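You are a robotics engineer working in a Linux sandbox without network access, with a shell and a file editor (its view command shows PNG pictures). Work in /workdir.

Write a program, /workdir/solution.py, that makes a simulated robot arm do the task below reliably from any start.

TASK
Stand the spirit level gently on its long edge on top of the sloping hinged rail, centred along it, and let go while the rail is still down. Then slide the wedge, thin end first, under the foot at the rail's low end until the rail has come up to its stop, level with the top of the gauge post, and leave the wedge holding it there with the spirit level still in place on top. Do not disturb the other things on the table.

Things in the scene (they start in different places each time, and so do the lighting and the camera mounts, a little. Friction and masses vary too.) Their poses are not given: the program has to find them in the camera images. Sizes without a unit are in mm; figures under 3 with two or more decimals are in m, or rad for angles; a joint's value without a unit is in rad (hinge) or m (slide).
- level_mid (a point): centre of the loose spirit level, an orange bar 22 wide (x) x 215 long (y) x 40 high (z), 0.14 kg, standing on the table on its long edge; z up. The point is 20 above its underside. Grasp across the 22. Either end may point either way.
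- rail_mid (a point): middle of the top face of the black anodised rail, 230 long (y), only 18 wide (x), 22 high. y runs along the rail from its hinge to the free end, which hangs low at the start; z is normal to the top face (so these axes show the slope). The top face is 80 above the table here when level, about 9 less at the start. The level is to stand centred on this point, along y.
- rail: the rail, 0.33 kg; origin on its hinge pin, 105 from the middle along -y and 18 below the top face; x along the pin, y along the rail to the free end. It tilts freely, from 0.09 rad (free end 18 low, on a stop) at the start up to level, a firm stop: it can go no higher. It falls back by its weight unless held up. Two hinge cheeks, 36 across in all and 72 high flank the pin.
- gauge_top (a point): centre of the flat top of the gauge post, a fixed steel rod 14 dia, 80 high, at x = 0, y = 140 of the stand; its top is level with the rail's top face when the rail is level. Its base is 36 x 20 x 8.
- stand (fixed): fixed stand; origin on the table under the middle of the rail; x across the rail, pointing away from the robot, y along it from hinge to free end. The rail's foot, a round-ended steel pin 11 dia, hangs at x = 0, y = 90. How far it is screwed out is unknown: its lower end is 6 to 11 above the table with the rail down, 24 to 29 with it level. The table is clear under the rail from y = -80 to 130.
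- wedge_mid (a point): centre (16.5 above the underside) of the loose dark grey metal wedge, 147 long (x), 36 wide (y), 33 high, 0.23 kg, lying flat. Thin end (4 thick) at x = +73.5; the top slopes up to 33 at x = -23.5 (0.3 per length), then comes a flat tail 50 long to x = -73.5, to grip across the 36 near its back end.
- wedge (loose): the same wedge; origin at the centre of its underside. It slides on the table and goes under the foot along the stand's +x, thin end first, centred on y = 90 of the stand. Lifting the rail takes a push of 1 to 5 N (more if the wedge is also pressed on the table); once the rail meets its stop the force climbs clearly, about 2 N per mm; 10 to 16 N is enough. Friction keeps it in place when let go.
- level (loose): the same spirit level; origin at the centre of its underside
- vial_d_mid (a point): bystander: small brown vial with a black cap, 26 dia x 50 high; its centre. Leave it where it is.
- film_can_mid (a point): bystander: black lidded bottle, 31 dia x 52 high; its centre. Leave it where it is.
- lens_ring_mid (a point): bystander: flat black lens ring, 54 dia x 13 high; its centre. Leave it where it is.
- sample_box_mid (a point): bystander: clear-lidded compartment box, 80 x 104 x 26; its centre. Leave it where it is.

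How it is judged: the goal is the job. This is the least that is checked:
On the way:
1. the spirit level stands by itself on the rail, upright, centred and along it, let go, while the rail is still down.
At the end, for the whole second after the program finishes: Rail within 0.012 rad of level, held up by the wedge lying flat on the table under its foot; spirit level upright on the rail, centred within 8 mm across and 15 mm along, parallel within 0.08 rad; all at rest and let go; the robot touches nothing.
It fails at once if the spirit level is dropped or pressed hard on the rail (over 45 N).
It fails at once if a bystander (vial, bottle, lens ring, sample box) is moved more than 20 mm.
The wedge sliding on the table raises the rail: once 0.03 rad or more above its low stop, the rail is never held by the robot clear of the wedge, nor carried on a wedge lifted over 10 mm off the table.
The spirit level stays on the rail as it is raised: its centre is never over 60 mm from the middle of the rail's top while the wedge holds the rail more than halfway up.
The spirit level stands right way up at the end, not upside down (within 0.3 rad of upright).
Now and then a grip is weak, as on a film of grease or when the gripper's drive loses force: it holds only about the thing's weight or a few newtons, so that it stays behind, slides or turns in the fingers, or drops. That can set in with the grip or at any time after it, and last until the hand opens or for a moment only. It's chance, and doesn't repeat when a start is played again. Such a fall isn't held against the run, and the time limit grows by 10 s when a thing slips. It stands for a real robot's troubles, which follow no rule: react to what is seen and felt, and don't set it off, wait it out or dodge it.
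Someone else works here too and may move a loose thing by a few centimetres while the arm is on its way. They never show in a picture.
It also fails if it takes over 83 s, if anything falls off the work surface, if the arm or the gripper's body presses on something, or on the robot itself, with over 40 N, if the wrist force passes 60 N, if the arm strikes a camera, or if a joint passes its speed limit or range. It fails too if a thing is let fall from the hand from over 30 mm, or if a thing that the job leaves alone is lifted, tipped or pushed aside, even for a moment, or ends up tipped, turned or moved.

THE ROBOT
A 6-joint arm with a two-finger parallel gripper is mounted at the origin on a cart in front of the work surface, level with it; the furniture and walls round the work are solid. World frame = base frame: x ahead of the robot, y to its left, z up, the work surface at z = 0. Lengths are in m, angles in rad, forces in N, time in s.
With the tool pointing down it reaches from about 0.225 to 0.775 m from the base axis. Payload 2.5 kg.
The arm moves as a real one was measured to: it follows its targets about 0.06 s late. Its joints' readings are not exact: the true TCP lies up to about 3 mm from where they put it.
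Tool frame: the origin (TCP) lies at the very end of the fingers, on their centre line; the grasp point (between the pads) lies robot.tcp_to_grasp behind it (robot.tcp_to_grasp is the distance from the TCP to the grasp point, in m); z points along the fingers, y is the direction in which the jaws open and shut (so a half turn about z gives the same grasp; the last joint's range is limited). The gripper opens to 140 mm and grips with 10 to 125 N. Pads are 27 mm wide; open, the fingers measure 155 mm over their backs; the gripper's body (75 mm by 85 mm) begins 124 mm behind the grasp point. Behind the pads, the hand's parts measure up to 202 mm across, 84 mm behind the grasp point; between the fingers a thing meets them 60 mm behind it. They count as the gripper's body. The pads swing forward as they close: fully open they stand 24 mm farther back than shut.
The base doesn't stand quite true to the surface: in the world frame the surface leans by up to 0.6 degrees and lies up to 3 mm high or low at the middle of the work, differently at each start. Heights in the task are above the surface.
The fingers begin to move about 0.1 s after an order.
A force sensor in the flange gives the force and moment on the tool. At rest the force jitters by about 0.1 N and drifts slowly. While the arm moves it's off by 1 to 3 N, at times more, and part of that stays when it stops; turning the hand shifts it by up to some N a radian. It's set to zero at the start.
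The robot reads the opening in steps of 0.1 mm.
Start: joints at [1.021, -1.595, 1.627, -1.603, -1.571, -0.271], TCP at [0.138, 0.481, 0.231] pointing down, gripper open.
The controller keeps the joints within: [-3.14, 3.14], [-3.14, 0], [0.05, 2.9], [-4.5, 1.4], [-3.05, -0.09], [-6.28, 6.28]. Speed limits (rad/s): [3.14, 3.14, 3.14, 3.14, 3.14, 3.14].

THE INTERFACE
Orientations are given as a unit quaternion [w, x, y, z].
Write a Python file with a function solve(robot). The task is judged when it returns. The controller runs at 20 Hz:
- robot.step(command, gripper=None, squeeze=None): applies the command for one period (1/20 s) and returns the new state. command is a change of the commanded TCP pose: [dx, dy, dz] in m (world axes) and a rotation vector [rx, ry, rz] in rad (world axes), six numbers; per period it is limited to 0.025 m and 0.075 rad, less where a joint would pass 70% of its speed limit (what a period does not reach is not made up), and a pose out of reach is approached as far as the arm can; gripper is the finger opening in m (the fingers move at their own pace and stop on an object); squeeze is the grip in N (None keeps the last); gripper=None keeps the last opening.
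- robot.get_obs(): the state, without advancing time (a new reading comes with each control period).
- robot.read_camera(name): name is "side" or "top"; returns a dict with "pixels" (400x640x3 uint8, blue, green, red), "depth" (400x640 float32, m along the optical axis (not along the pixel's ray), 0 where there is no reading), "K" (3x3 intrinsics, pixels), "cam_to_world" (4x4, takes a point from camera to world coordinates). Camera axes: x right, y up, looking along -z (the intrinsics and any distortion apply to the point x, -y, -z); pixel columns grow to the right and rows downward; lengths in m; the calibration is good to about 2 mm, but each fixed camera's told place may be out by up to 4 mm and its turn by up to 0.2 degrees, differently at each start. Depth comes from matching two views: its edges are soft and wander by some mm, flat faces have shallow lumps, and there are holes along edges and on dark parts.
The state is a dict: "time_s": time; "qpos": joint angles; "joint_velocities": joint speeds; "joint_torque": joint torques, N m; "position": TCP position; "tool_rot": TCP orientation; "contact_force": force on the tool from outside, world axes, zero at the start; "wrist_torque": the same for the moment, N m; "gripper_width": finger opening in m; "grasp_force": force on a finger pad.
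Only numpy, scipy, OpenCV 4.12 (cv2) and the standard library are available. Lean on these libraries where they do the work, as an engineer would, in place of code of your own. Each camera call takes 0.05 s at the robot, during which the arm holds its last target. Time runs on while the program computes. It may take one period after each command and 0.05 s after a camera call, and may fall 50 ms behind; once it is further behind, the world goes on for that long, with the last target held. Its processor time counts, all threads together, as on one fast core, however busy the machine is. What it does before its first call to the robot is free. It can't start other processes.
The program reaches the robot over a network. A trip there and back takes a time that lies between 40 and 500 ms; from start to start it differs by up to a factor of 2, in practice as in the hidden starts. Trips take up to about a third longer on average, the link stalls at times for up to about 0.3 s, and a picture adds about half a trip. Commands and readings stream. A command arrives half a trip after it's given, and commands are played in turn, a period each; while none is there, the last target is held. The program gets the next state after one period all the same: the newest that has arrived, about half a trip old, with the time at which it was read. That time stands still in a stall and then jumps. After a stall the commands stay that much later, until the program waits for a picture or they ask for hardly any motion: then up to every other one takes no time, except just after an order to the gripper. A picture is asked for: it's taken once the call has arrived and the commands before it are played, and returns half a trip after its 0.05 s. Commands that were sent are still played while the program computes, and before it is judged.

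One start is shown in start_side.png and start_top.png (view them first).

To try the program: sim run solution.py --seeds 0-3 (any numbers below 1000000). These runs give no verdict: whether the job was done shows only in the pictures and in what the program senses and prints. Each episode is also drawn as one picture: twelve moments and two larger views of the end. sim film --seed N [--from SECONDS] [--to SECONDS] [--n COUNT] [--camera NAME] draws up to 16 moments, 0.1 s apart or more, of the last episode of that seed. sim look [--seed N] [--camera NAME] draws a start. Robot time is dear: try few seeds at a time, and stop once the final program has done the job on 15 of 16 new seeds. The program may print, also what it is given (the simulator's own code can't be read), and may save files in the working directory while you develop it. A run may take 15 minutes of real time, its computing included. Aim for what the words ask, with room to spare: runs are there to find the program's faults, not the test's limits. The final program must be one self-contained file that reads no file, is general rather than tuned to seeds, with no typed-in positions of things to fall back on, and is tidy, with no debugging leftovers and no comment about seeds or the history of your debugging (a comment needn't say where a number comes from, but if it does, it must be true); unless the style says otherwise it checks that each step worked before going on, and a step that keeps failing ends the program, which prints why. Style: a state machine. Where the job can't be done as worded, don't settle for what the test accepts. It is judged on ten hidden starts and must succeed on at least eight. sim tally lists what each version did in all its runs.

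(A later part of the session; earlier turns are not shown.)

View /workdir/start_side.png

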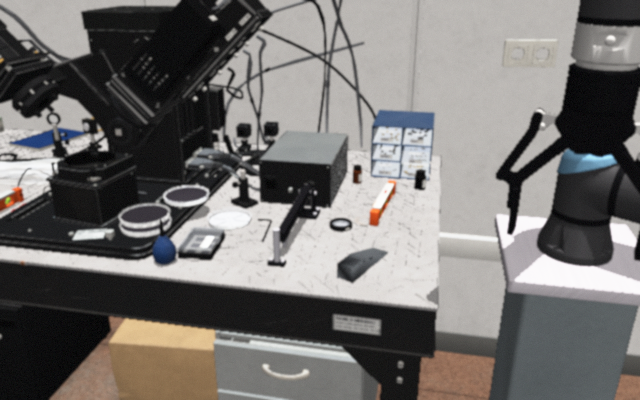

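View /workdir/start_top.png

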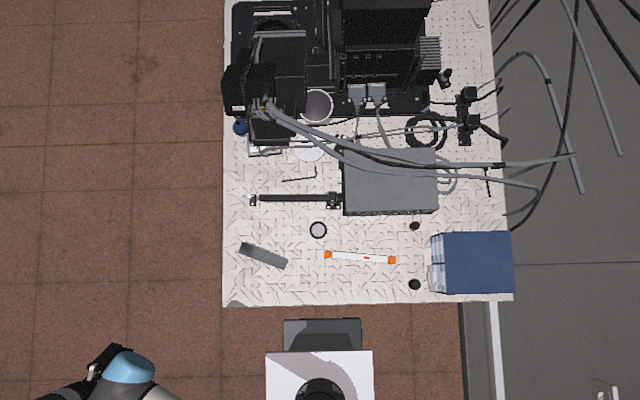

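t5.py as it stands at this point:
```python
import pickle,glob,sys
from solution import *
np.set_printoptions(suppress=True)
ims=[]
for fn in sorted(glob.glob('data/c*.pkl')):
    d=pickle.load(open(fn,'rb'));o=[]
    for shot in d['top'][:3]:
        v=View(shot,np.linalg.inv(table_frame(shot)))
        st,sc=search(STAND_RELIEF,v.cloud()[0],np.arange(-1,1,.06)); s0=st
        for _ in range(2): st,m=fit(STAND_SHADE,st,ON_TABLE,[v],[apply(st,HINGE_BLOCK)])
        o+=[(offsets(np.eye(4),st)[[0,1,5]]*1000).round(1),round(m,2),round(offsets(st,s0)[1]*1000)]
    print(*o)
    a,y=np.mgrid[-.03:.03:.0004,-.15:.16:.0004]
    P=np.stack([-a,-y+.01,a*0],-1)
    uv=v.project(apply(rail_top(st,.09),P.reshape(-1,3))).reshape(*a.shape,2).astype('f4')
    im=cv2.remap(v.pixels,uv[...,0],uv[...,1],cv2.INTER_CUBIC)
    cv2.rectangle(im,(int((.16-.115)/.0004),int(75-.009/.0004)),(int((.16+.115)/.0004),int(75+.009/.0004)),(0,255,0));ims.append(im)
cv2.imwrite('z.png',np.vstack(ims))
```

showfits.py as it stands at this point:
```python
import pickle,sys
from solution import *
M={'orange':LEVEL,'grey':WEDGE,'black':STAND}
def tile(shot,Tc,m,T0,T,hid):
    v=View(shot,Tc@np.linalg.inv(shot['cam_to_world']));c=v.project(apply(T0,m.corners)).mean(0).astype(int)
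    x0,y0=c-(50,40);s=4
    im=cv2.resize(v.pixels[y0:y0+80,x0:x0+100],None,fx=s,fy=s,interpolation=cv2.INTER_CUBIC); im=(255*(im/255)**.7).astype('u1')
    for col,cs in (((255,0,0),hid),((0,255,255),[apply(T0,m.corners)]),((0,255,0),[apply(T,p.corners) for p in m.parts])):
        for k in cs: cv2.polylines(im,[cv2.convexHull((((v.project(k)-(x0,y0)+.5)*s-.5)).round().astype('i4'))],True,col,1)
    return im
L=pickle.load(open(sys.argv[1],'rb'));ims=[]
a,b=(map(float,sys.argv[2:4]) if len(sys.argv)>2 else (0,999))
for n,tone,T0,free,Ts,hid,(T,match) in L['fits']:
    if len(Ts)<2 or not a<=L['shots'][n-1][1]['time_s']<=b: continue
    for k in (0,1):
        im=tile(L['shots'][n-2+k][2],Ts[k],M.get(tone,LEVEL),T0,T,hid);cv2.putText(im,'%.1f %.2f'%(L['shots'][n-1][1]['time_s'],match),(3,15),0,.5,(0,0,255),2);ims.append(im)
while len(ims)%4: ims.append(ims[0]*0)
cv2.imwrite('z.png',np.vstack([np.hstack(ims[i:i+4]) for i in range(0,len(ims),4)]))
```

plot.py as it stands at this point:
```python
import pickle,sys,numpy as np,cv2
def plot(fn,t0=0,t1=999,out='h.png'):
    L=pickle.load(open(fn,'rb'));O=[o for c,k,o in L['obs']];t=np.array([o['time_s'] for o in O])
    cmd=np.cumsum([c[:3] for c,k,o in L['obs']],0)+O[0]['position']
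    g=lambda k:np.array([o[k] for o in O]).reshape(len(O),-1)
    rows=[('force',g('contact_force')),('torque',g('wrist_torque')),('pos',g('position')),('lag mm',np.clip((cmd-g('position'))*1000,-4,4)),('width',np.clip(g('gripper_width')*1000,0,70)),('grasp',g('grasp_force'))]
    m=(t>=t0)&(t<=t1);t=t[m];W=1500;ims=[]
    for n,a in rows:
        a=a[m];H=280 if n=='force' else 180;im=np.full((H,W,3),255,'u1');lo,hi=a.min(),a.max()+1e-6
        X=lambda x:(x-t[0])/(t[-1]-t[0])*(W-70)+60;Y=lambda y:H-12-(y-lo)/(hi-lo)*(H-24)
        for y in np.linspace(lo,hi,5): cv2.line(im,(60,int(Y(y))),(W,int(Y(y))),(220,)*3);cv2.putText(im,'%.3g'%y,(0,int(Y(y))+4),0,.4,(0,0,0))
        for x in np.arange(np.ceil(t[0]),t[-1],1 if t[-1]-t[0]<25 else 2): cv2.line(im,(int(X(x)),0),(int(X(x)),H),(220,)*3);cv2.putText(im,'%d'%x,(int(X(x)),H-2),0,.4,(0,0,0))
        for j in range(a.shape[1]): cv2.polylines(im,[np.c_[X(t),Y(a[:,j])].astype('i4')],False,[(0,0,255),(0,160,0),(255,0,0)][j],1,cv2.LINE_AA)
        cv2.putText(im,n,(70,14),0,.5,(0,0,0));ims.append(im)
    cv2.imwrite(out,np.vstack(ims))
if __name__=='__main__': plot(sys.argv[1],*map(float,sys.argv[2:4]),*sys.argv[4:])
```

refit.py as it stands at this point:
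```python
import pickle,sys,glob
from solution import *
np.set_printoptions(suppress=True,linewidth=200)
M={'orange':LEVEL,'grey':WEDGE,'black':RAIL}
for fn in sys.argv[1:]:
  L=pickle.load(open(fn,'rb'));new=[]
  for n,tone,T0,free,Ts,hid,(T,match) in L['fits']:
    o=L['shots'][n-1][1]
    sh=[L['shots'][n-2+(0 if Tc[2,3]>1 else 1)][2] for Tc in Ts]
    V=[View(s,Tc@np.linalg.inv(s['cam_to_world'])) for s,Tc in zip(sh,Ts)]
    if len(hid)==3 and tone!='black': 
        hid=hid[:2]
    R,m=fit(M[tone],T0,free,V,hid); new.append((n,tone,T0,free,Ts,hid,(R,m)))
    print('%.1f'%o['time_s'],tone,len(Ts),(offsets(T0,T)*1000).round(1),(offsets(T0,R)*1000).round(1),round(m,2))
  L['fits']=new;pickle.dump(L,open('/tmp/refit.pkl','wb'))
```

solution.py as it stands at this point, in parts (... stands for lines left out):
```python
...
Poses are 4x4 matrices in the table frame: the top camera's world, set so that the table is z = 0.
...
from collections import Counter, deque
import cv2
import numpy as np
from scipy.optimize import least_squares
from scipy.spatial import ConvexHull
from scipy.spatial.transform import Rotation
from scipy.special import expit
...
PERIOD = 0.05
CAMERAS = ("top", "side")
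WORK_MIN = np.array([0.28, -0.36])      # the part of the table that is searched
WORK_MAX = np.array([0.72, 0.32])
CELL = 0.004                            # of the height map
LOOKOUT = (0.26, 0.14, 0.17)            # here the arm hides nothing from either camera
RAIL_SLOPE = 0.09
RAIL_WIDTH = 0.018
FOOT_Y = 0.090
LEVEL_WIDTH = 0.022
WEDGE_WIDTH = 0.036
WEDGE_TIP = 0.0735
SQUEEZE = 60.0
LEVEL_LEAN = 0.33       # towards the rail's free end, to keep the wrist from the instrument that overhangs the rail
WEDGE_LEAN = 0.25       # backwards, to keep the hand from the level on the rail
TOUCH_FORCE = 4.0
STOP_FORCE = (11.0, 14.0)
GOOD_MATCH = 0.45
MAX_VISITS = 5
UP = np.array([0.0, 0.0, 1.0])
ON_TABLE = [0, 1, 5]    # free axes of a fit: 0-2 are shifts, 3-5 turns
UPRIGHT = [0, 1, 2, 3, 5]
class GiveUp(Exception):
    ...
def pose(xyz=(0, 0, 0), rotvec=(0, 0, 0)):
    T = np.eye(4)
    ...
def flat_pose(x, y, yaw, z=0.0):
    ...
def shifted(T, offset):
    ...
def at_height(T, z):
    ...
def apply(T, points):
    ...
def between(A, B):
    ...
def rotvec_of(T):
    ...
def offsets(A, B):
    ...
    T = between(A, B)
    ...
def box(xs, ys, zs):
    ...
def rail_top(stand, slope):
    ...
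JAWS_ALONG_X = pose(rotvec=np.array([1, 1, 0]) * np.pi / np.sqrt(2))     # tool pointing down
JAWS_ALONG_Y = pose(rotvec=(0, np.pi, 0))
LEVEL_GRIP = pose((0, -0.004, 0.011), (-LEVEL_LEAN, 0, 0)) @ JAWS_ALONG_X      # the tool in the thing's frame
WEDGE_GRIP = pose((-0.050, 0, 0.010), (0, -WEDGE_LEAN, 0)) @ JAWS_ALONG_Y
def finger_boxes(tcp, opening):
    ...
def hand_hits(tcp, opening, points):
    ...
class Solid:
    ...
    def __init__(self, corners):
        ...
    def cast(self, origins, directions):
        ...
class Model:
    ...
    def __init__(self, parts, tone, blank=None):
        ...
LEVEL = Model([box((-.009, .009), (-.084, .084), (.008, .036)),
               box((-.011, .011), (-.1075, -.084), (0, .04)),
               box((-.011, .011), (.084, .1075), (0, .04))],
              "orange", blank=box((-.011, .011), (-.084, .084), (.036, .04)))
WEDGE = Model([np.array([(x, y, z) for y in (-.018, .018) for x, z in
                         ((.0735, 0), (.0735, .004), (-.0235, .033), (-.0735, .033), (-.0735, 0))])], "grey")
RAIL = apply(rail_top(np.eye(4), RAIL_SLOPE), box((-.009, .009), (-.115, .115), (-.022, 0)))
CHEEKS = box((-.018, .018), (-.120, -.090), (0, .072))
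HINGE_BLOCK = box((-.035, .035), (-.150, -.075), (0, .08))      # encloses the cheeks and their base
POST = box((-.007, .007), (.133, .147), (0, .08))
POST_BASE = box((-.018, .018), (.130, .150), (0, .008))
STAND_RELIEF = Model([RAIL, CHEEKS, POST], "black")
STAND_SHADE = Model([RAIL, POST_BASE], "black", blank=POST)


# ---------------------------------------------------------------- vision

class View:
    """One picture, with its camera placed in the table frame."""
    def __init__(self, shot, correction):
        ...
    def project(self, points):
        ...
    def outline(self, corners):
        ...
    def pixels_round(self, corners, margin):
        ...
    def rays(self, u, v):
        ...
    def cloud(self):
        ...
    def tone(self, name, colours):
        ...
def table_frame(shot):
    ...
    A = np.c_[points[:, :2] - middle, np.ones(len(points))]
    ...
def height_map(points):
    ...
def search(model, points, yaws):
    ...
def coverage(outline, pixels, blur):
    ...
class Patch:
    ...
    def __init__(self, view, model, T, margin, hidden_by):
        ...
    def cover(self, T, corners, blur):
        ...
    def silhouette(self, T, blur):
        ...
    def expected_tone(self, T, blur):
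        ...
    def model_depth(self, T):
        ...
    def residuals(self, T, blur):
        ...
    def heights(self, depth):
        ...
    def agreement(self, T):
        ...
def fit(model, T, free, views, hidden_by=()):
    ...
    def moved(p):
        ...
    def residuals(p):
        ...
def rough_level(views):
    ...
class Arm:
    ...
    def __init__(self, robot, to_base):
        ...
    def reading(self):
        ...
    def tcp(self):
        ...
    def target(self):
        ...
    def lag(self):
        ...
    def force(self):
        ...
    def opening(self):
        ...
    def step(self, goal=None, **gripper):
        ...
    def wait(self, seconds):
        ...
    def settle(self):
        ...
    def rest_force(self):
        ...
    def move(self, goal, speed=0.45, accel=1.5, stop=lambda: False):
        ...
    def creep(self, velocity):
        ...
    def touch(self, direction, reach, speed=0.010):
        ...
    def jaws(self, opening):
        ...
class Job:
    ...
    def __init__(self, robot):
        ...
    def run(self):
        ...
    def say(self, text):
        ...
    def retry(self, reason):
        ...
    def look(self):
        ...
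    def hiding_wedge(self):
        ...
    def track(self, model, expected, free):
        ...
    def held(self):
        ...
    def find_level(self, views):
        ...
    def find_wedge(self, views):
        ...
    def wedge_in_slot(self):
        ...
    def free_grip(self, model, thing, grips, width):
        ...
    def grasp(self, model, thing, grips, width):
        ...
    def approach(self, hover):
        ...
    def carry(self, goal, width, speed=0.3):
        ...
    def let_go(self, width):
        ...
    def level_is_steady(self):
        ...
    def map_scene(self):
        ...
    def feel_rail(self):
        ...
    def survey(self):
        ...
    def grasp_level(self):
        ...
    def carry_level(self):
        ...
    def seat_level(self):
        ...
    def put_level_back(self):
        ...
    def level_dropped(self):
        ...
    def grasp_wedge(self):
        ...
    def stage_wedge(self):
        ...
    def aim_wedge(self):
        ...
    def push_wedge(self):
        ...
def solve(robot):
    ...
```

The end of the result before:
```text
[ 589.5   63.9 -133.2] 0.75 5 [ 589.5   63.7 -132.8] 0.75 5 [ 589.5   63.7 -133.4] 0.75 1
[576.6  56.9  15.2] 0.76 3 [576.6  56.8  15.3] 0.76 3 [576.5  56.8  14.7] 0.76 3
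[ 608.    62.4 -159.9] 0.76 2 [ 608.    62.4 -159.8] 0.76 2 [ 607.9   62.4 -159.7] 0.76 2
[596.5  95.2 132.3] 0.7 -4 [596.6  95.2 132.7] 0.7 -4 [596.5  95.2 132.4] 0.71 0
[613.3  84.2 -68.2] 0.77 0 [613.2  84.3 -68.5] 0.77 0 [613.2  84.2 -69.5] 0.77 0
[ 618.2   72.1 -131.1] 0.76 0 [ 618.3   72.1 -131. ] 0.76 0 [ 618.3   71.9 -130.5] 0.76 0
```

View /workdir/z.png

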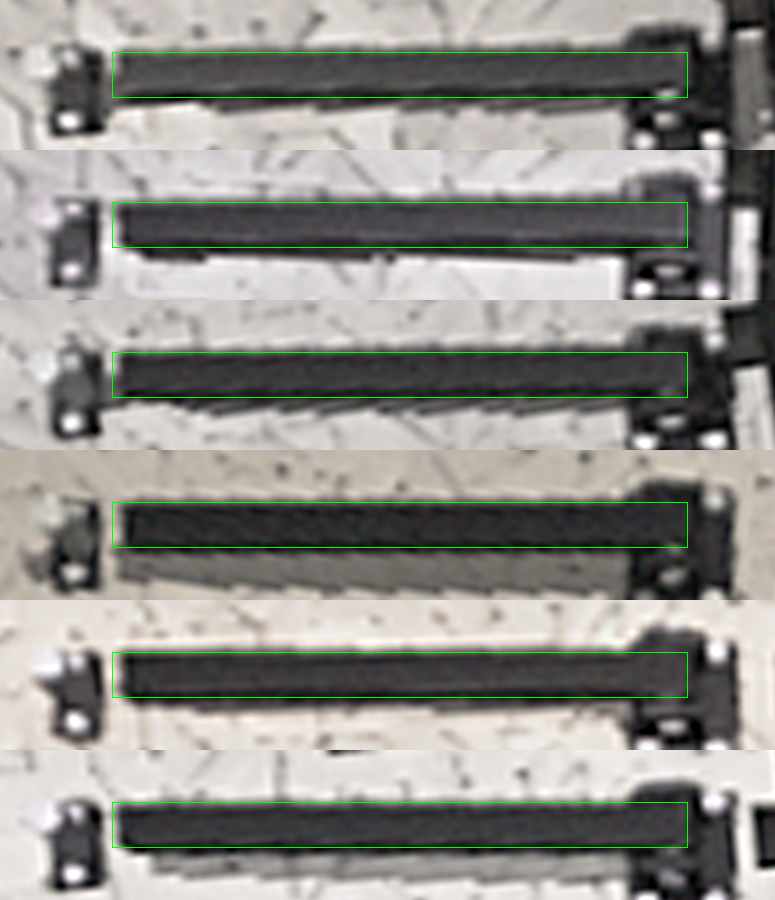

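```bash
cd /workdir; sed -i 's/"black", blank=POST)/"black")/' solution.py; python3 t5.py; cat solution.py wrap.txt > dev.py; sim run dev.py --seeds 6-13 > r1.txt; cat > brief.sh <<'E'
grep -E "^seed [0-9]+:|peaks|LOG|done|Giving|s    |Error|Trace|on rail|pushed|fail" $1 | sed 's/peaks (.*limit)//'
E
sh brief.sh r1.txt
```

```text
[ 589.4   63.  -131.3] 0.8 6 [ 589.5   62.9 -130.7] 0.8 6 [ 589.4   62.9 -131.3] 0.8 2
[576.6  55.8  17.5] 0.79 4 [576.6  55.8  17.6] 0.79 4 [576.6  55.8  17.1] 0.79 4
[ 607.8   61.1 -157.3] 0.78 3 [ 607.8   61.1 -157.6] 0.78 4 [ 607.7   61.2 -157.7] 0.78 3
[596.6  94.2 134.2] 0.73 -3 [596.7  94.1 134.3] 0.73 -2 [596.6  94.2 134.1] 0.73 1
[613.2  83.3 -67.5] 0.81 1 [613.2  83.3 -67.5] 0.81 1 [613.1  83.4 -68.1] 0.81 1
[ 618.1   71.6 -129.2] 0.8 1 [ 618.1   71.6 -129.2] 0.8 1 [ 618.2   71.6 -129. ] 0.8 1
seed 6: ran (43.66 s, 1.5 s of it while the program computed)
  : {'wrist_N': 18.96, 'joint_speed': 0.46}
    LOG logs/226300_1435.pkl
     22.1 s  DBG on rail [ 1.5 -2.4 -0.5  9.6 -0.7  7. ] slope 0.0900
     38.6 s  DBG pushed True [ 6.2 90.   0.5  0.   0.  -0. ] 2.9 [-14.1  -2.1   9.6]
     41.6 s  DBG on rail [ 1.7 -2.2 -0.7 10.6  0.1  6.9] slope 0.0008
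     41.6 s  done: the wedge holds the rail level, with the spirit level on top
seed 7: ran (32.74 s, 2.17 s of it while the program computed)
  : {'wrist_N': 18.53, 'joint_speed': 0.3}
    LOG logs/226300_1439.pkl
     10.9 s    the level is not where it was
     13.0 s  DBG on rail [-155.8 -192.7  -88.2   89.8    6.5 -144.7] slope 0.0900
     15.4 s    the level is not where it was
     17.5 s  DBG on rail [-155.8 -192.7  -88.2   89.8    6.5 -144.5] slope 0.0900
     19.8 s    the level is not where it was
     21.9 s  DBG on rail [-155.8 -192.7  -88.2   89.8    6.5 -144.4] slope 0.0900
     24.2 s    the level is not where it was
     26.3 s  DBG on rail [-155.9 -192.7  -88.2   89.8    6.5 -144.9] slope 0.0900
     28.7 s    the level is not where it was
     30.7 s  DBG on rail [-155.8 -192.7  -88.2   89.8    6.5 -144.3] slope 0.0900
    Giving up: grasp_level keeps failing
seed 8: ran (42.31 s, 1.68 s of it while the program computed)
  : {'wrist_N': 15.82, 'joint_speed': 0.5}; upsets: ['level was moved 16 mm at 10.1 s']
    LOG logs/226300_1436.pkl
     21.3 s  DBG on rail [ 3.5 -2.8 -1.1 14.1 -0.5 14.9] slope 0.0900
     37.5 s  DBG pushed True [ 2.4 90.   1.2  0.   0.  -0. ] 3.0 [-13.4  -0.1   6.6]
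     40.3 s  DBG on rail [ 3.5 -2.6 -0.6  9.2  0.2 11.7] slope 0.0016
     40.3 s  done: the wedge holds the rail level, with the spirit level on top
seed 9: ran (45.48 s, 1.81 s of it while the program computed)
  : {'wrist_N': 17.85, 'joint_speed': 0.47}; upsets: ['level was moved 22 mm at 9.5 s']
    LOG logs/226300_1438.pkl
     10.4 s    the level is not where it was
     12.8 s  DBG on rail [-234.5 -239.4  -92.4   89.9   -4.4   97.6] slope 0.0900
     25.9 s  DBG on rail [ 1.1 -1.3 -0.4 10.7 -1.6 24.1] slope 0.0900
     40.6 s  DBG pushed True [-7.8 90.   1.4 -0.  -0.   0. ] 3.3 [-15.7  -1.9  10.5]
     43.5 s  DBG on rail [ 1.  -1.  -0.3  9.3  0.2 20.3] slope -0.0001
     43.5 s  done: the wedge holds the rail level, with the spirit level on top
seed 10: ran (45.0 s, 1.49 s of it while the program computed)
  : {'wrist_N': 16.69, 'joint_speed': 0.5}
    LOG logs/226345_1467.pkl
     22.2 s  DBG on rail [ 1.6 -2.9 -1.5 15.2 -1.  20.1] slope 0.0900
     40.1 s  DBG pushed True [ 9.2 90.   1.   0.  -0.   0. ] 3.9 [-15.7   0.6  10.6]
     42.9 s  DBG on rail [ 1.5 -2.8 -1.3 13.8  0.3 17.4] slope 0.0000
     42.9 s  done: the wedge holds the rail level, with the spirit level on top
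seed 11: ran (50.66 s, 1.86 s of it while the program computed)
  : {'wrist_N': 19.7, 'joint_speed': 0.52}
    LOG logs/226355_1475.pkl
     13.2 s    the level has moved in the hand: 2 mm along, -12 mm up, 0.02 rad
     17.9 s  DBG on rail [-153.8 -183.6  -87.3   90.     2.5  -56.5] slope 0.0900
     30.0 s  DBG on rail [ 2.3 -1.3 -1.2  9.1 -1.1 13.2] slope 0.0900
     46.1 s  DBG pushed True [ 2.9 90.   1.  -0.  -0.   0. ] 3.1 [-16.3   1.7  10. ]
     48.8 s  DBG on rail [ 2.3 -1.8 -1.3  9.3  0.2 12.6] slope 0.0004
     48.8 s  done: the wedge holds the rail level, with the spirit level on top
seed 12: ran (41.37 s, 1.46 s of it while the program computed)
  : {'wrist_N': 15.99, 'joint_speed': 0.41}
    LOG logs/226355_1478.pkl
     21.0 s  DBG on rail [ 2.1 -2.9 -0.7  7.3 -1.4 20. ] slope 0.0900
     36.7 s  DBG pushed True [ 8.1 90.   1.1  0.  -0.  -0. ] 2.8 [-10.    1.3   6.2]
     39.5 s  DBG on rail [ 1.9 -2.9 -0.5  5.4  0.2 19.9] slope -0.0000
     39.5 s  done: the wedge holds the rail level, with the spirit level on top
seed 13: ran (46.98 s, 1.83 s of it while the program computed)
  : {'wrist_N': 18.01, 'joint_speed': 0.48}; upsets: ['level was moved 32 mm at 2.3 s']
    LOG logs/226358_1491.pkl
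     10.9 s    the level is not where it was
     12.9 s  DBG on rail [-247.6 -143.9  -83.8   88.9   17.1 -378.7] slope 0.0900
     25.4 s  DBG on rail [ 2.1 -1.2  0.4  9.6 -0.5  8.7] slope 0.0900
     42.1 s  DBG pushed True [ 7.8 90.   0.7  0.   0.  -0. ] 3.3 [-14.8  -1.5  10.1]
     45.1 s  DBG on rail [ 2.4 -1.2  0.7  6.2  0.1  4.8] slope 0.0022
     45.1 s  done: the wedge holds the rail level, with the spirit level on top
```

```bash
cd /workdir; grep -A22 "^seed 7:" r1.txt; grep -A20 "^seed 11:" r1.txt; grep track r1.txt | awk '{print $NF}' | sort | tr '\n' ' '; python3 showfits.py logs/226300_1439.pkl 0 16; python3 plot.py logs/226355_1475.pkl 10 18
```

View /workdir/z.png

View /workdir/h.png

```text
seed 7: ran (32.74 s, 2.17 s of it while the program computed)
  peaks (forces smoothed over 0.04 s; joint_speed as a share of its limit): {'wrist_N': 18.53, 'joint_speed': 0.3}
  printed:
    LOG logs/226300_1439.pkl
      0.2 s  MAP_SCENE
      0.2 s  DBG stand [593.3  75.8   0.    0.    0.  -38.4] 0.88 0.79
      0.2 s  DBG level [ 429.7 -116.6    0.     0.     0.  -208.2] 0.54 rough z -0.0010
      0.2 s  DBG wedge [ -149.     56.5     0.      0.      0.  -1523.2] 0.91 0.87
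      0.2 s  DBG shift [[1.1, 4.8, 0.0], [1.6, 1.0, 0.0]]
      0.2 s  FEEL_RAIL
      8.2 s  DBG sides [ 0.0187 -0.0139]
      9.5 s  GRASP_LEVEL
     10.9 s  DBG track [-0.7  0.2  0.   0.   0.  19.6] 0.43
     10.9 s    the level is not where it was
     10.9 s  SURVEY
     13.0 s  DBG level [ 429.9 -116.8    0.     0.     0.  -183.2] 0.44 rough z -0.0006
     13.0 s  DBG wedge [ -149.1    57.3     0.      0.      0.  -1523.9] 0.91 0.89
     13.0 s  DBG on rail [-155.8 -192.7  -88.2   89.8    6.5 -144.7] slope 0.0900
     13.0 s  GRASP_LEVEL
     15.4 s  DBG track [-0.6  0.2  0.   0.   0.  -6.2] 0.44
     15.4 s    the level is not where it was
     15.4 s  SURVEY
     17.5 s  DBG level [ 430.  -116.8    0.     0.     0.  -183. ] 0.44 rough z -0.0015
seed 11: ran (50.66 s, 1.86 s of it while the program computed)
  peaks (forces smoothed over 0.04 s; joint_speed as a share of its limit): {'wrist_N': 19.7, 'joint_speed': 0.52}
  printed:
    LOG logs/226355_1475.pkl
      0.2 s  MAP_SCENE
      0.2 s  DBG stand [ 591.    75.8    0.     0.     0.  -137. ] 0.87 0.78
      0.2 s  DBG level [ 410.3  -91.7    0.     0.     0.  -222.6] 0.56 rough z -0.0017
      0.2 s  DBG wedge [ -173.9    31.7     0.     -0.     -0.  -1818. ] 0.91 0.82
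      0.2 s  DBG shift [[-14.0, 1.4, 0.0], [-12.6, 1.4, 0.0]]
      0.2 s  FEEL_RAIL
      7.9 s  DBG sides [ 0.0179 -0.0145]
      9.2 s  GRASP_LEVEL
     10.7 s  DBG track [-0.   0.6  0.   0.   0.  10.9] 0.63
     12.8 s  DBG width 0.018786 59.7 opening 0.062
     13.2 s  DBG track [  2.5   1.8 -12.4  16.6  -0.1  22.5] 0.68
     13.2 s    the level has moved in the hand: 2 mm along, -12 mm up, 0.02 rad
     13.2 s  PUT_LEVEL_BACK
     16.1 s  SURVEY
     17.9 s  DBG level [ 412.8  -90.9    0.     0.     0.  -193.5] 0.62 rough z -0.0014
     17.9 s  DBG wedge [ -174.3    31.4     0.     -0.     -0.  -1807.6] 0.92 0.86
     17.9 s  DBG on rail [-153.8 -183.6  -87.3   90.     2.5  -56.5] slope 0.0900
0.43 0.44 0.44 0.44 0.44 0.61 0.61 0.62 0.62 0.63 0.63 0.63 0.64 0.64 0.65 0.66 0.67 0.67 0.67 0.68 0.68 0.68 0.68 0.68 0.68 0.69 0.70 0.70 0.70 0.70 0.71 0.71 0.72 0.72 0.74 0.75 0.75 0.83 0.84 0.84 0.85 0.85 0.86 0.87 0.87 0.87 0.87 0.88 0.88 0.89 0.89 
Traceback (most recent call last):
  File "/workdir/showfits.py", line 3, in <module>
    M={'orange':LEVEL,'grey':WEDGE,'black':STAND}
                                           ^^^^^
NameError: name 'STAND' is not defined
```

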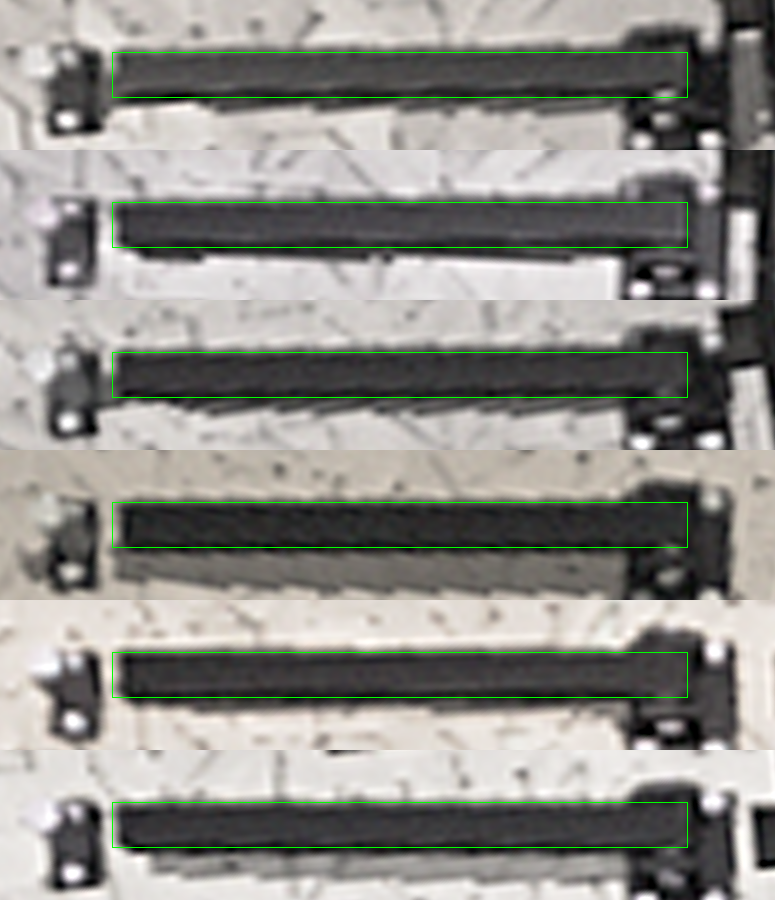

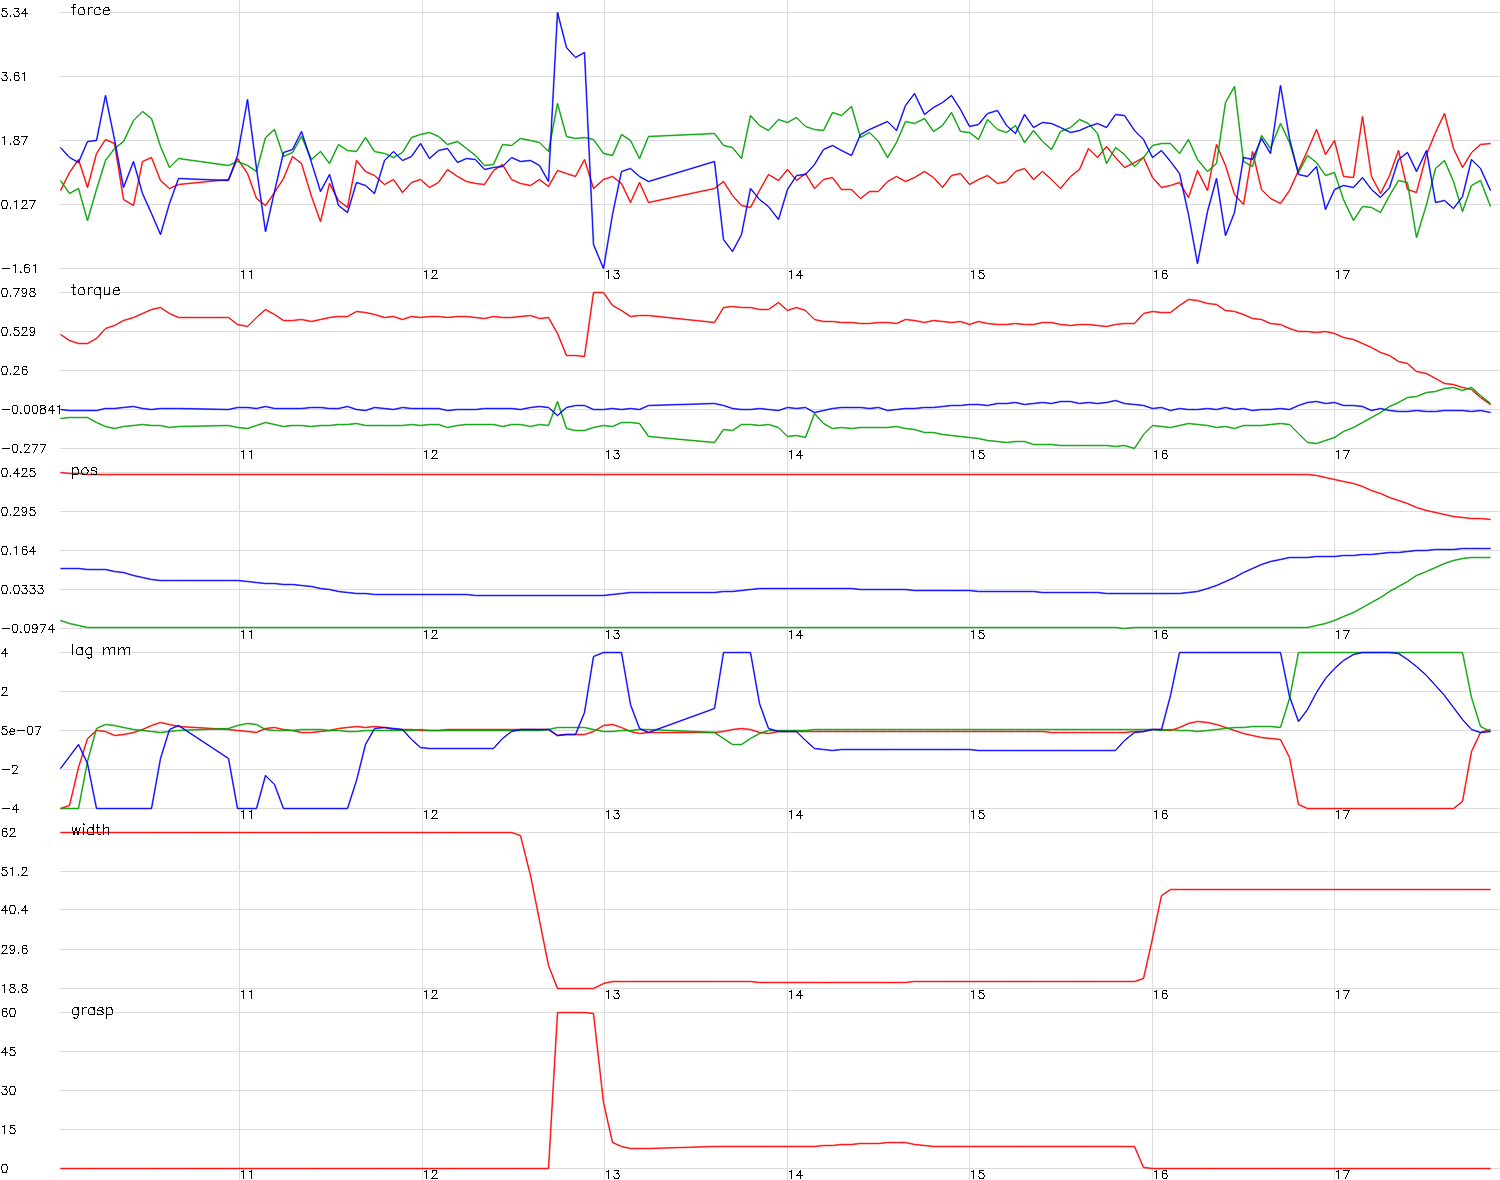

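```bash
cd /workdir; sed -i "s/'black':STAND}/'black':STAND_SHADE}/" showfits.py; sed -i "s/'black':RAIL}/'black':STAND_SHADE}/; s/if len(hid)==3 and tone!='black'/if False/" refit.py; python3 showfits.py logs/226300_1439.pkl 0 16; python3 - <<'E'
import pickle,glob,numpy as np
for fn in sorted(glob.glob('logs/*')):
    L=pickle.load(open(fn,'rb'));O=[o for c,k,o in L['obs']]
    g=np.array([o['grasp_force'] for o in O]);w=np.array([o['gripper_width'] for o in O]);t=np.array([o['time_s'] for o in O])
    cmd=None;cl=[]
    for c,k,o in L['obs']:
        if k.get('gripper') is not None: cmd=k['gripper']
        cl.append(cmd==0)
    cl=np.array(cl);e=np.flatnonzero(np.diff(cl.astype(int)))
    print(fn,[(round(t[a],1),g[a+10:b].min().round(),g[a+10:b].max().round()) for a,b in zip(e[::2],e[1::2])], 'max dt',np.diff(t).max().round(2),(np.diff(t)==0).sum())
E
```

View /workdir/z.png

```text
logs/225846_1128.pkl [(np.float64(13.6), np.float64(59.0), np.float64(61.0)), (np.float64(28.0), np.float64(60.0), np.float64(61.0))] max dt 0.56 6
logs/225846_1129.pkl [(np.float64(13.3), np.float64(60.0), np.float64(61.0)), (np.float64(27.0), np.float64(59.0), np.float64(60.0))] max dt 0.56 0
logs/226159_1279.pkl [(np.float64(17.2), np.float64(60.0), np.float64(61.0)), (np.float64(29.4), np.float64(59.0), np.float64(60.0)), (np.float64(41.5), np.float64(61.0), np.float64(62.0))] max dt 0.67 0
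logs/226159_1280.pkl [(np.float64(12.8), np.float64(58.0), np.float64(64.0)), (np.float64(26.5), np.float64(59.0), np.float64(62.0))] max dt 0.62 0
logs/226159_1282.pkl [(np.float64(12.8), np.float64(60.0), np.float64(62.0)), (np.float64(26.6), np.float64(60.0), np.float64(62.0))] max dt 0.6 0
logs/226159_1285.pkl [(np.float64(18.5), np.float64(60.0), np.float64(62.0)), (np.float64(31.1), np.float64(59.0), np.float64(60.0))] max dt 0.58 0
logs/226300_1435.pkl [(np.float64(13.0), np.float64(60.0), np.float64(61.0)), (np.float64(26.0), np.float64(60.0), np.float64(62.0))] max dt 0.65 2
logs/226300_1436.pkl [(np.float64(13.0), np.float64(60.0), np.float64(61.0)), (np.float64(25.2), np.float64(59.0), np.float64(60.0))] max dt 0.61 0
logs/226300_1438.pkl [(np.float64(17.0), np.float64(60.0), np.float64(61.0)), (np.float64(29.7), np.float64(59.0), np.float64(61.0))] max dt 0.6 0
logs/226300_1439.pkl [] max dt 0.65 2
logs/226345_1467.pkl [(np.float64(13.0), np.float64(60.0), np.float64(61.0)), (np.float64(26.3), np.float64(60.0), np.float64(62.0))] max dt 0.73 2
logs/226355_1475.pkl [(np.float64(12.4), np.float64(7.0), np.float64(60.0)), (np.float64(21.7), np.float64(60.0), np.float64(61.0)), (np.float64(33.8), np.float64(60.0), np.float64(62.0))] max dt 0.61 0
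logs/226355_1478.pkl [(np.float64(12.5), np.float64(59.0), np.float64(61.0)), (np.float64(24.7), np.float64(60.0), np.float64(61.0))] max dt 0.57 0
logs/226358_1491.pkl [(np.float64(16.9), np.float64(59.0), np.float64(61.0)), (np.float64(29.2), np.float64(60.0), np.float64(61.0))] max dt 0.66 5
```

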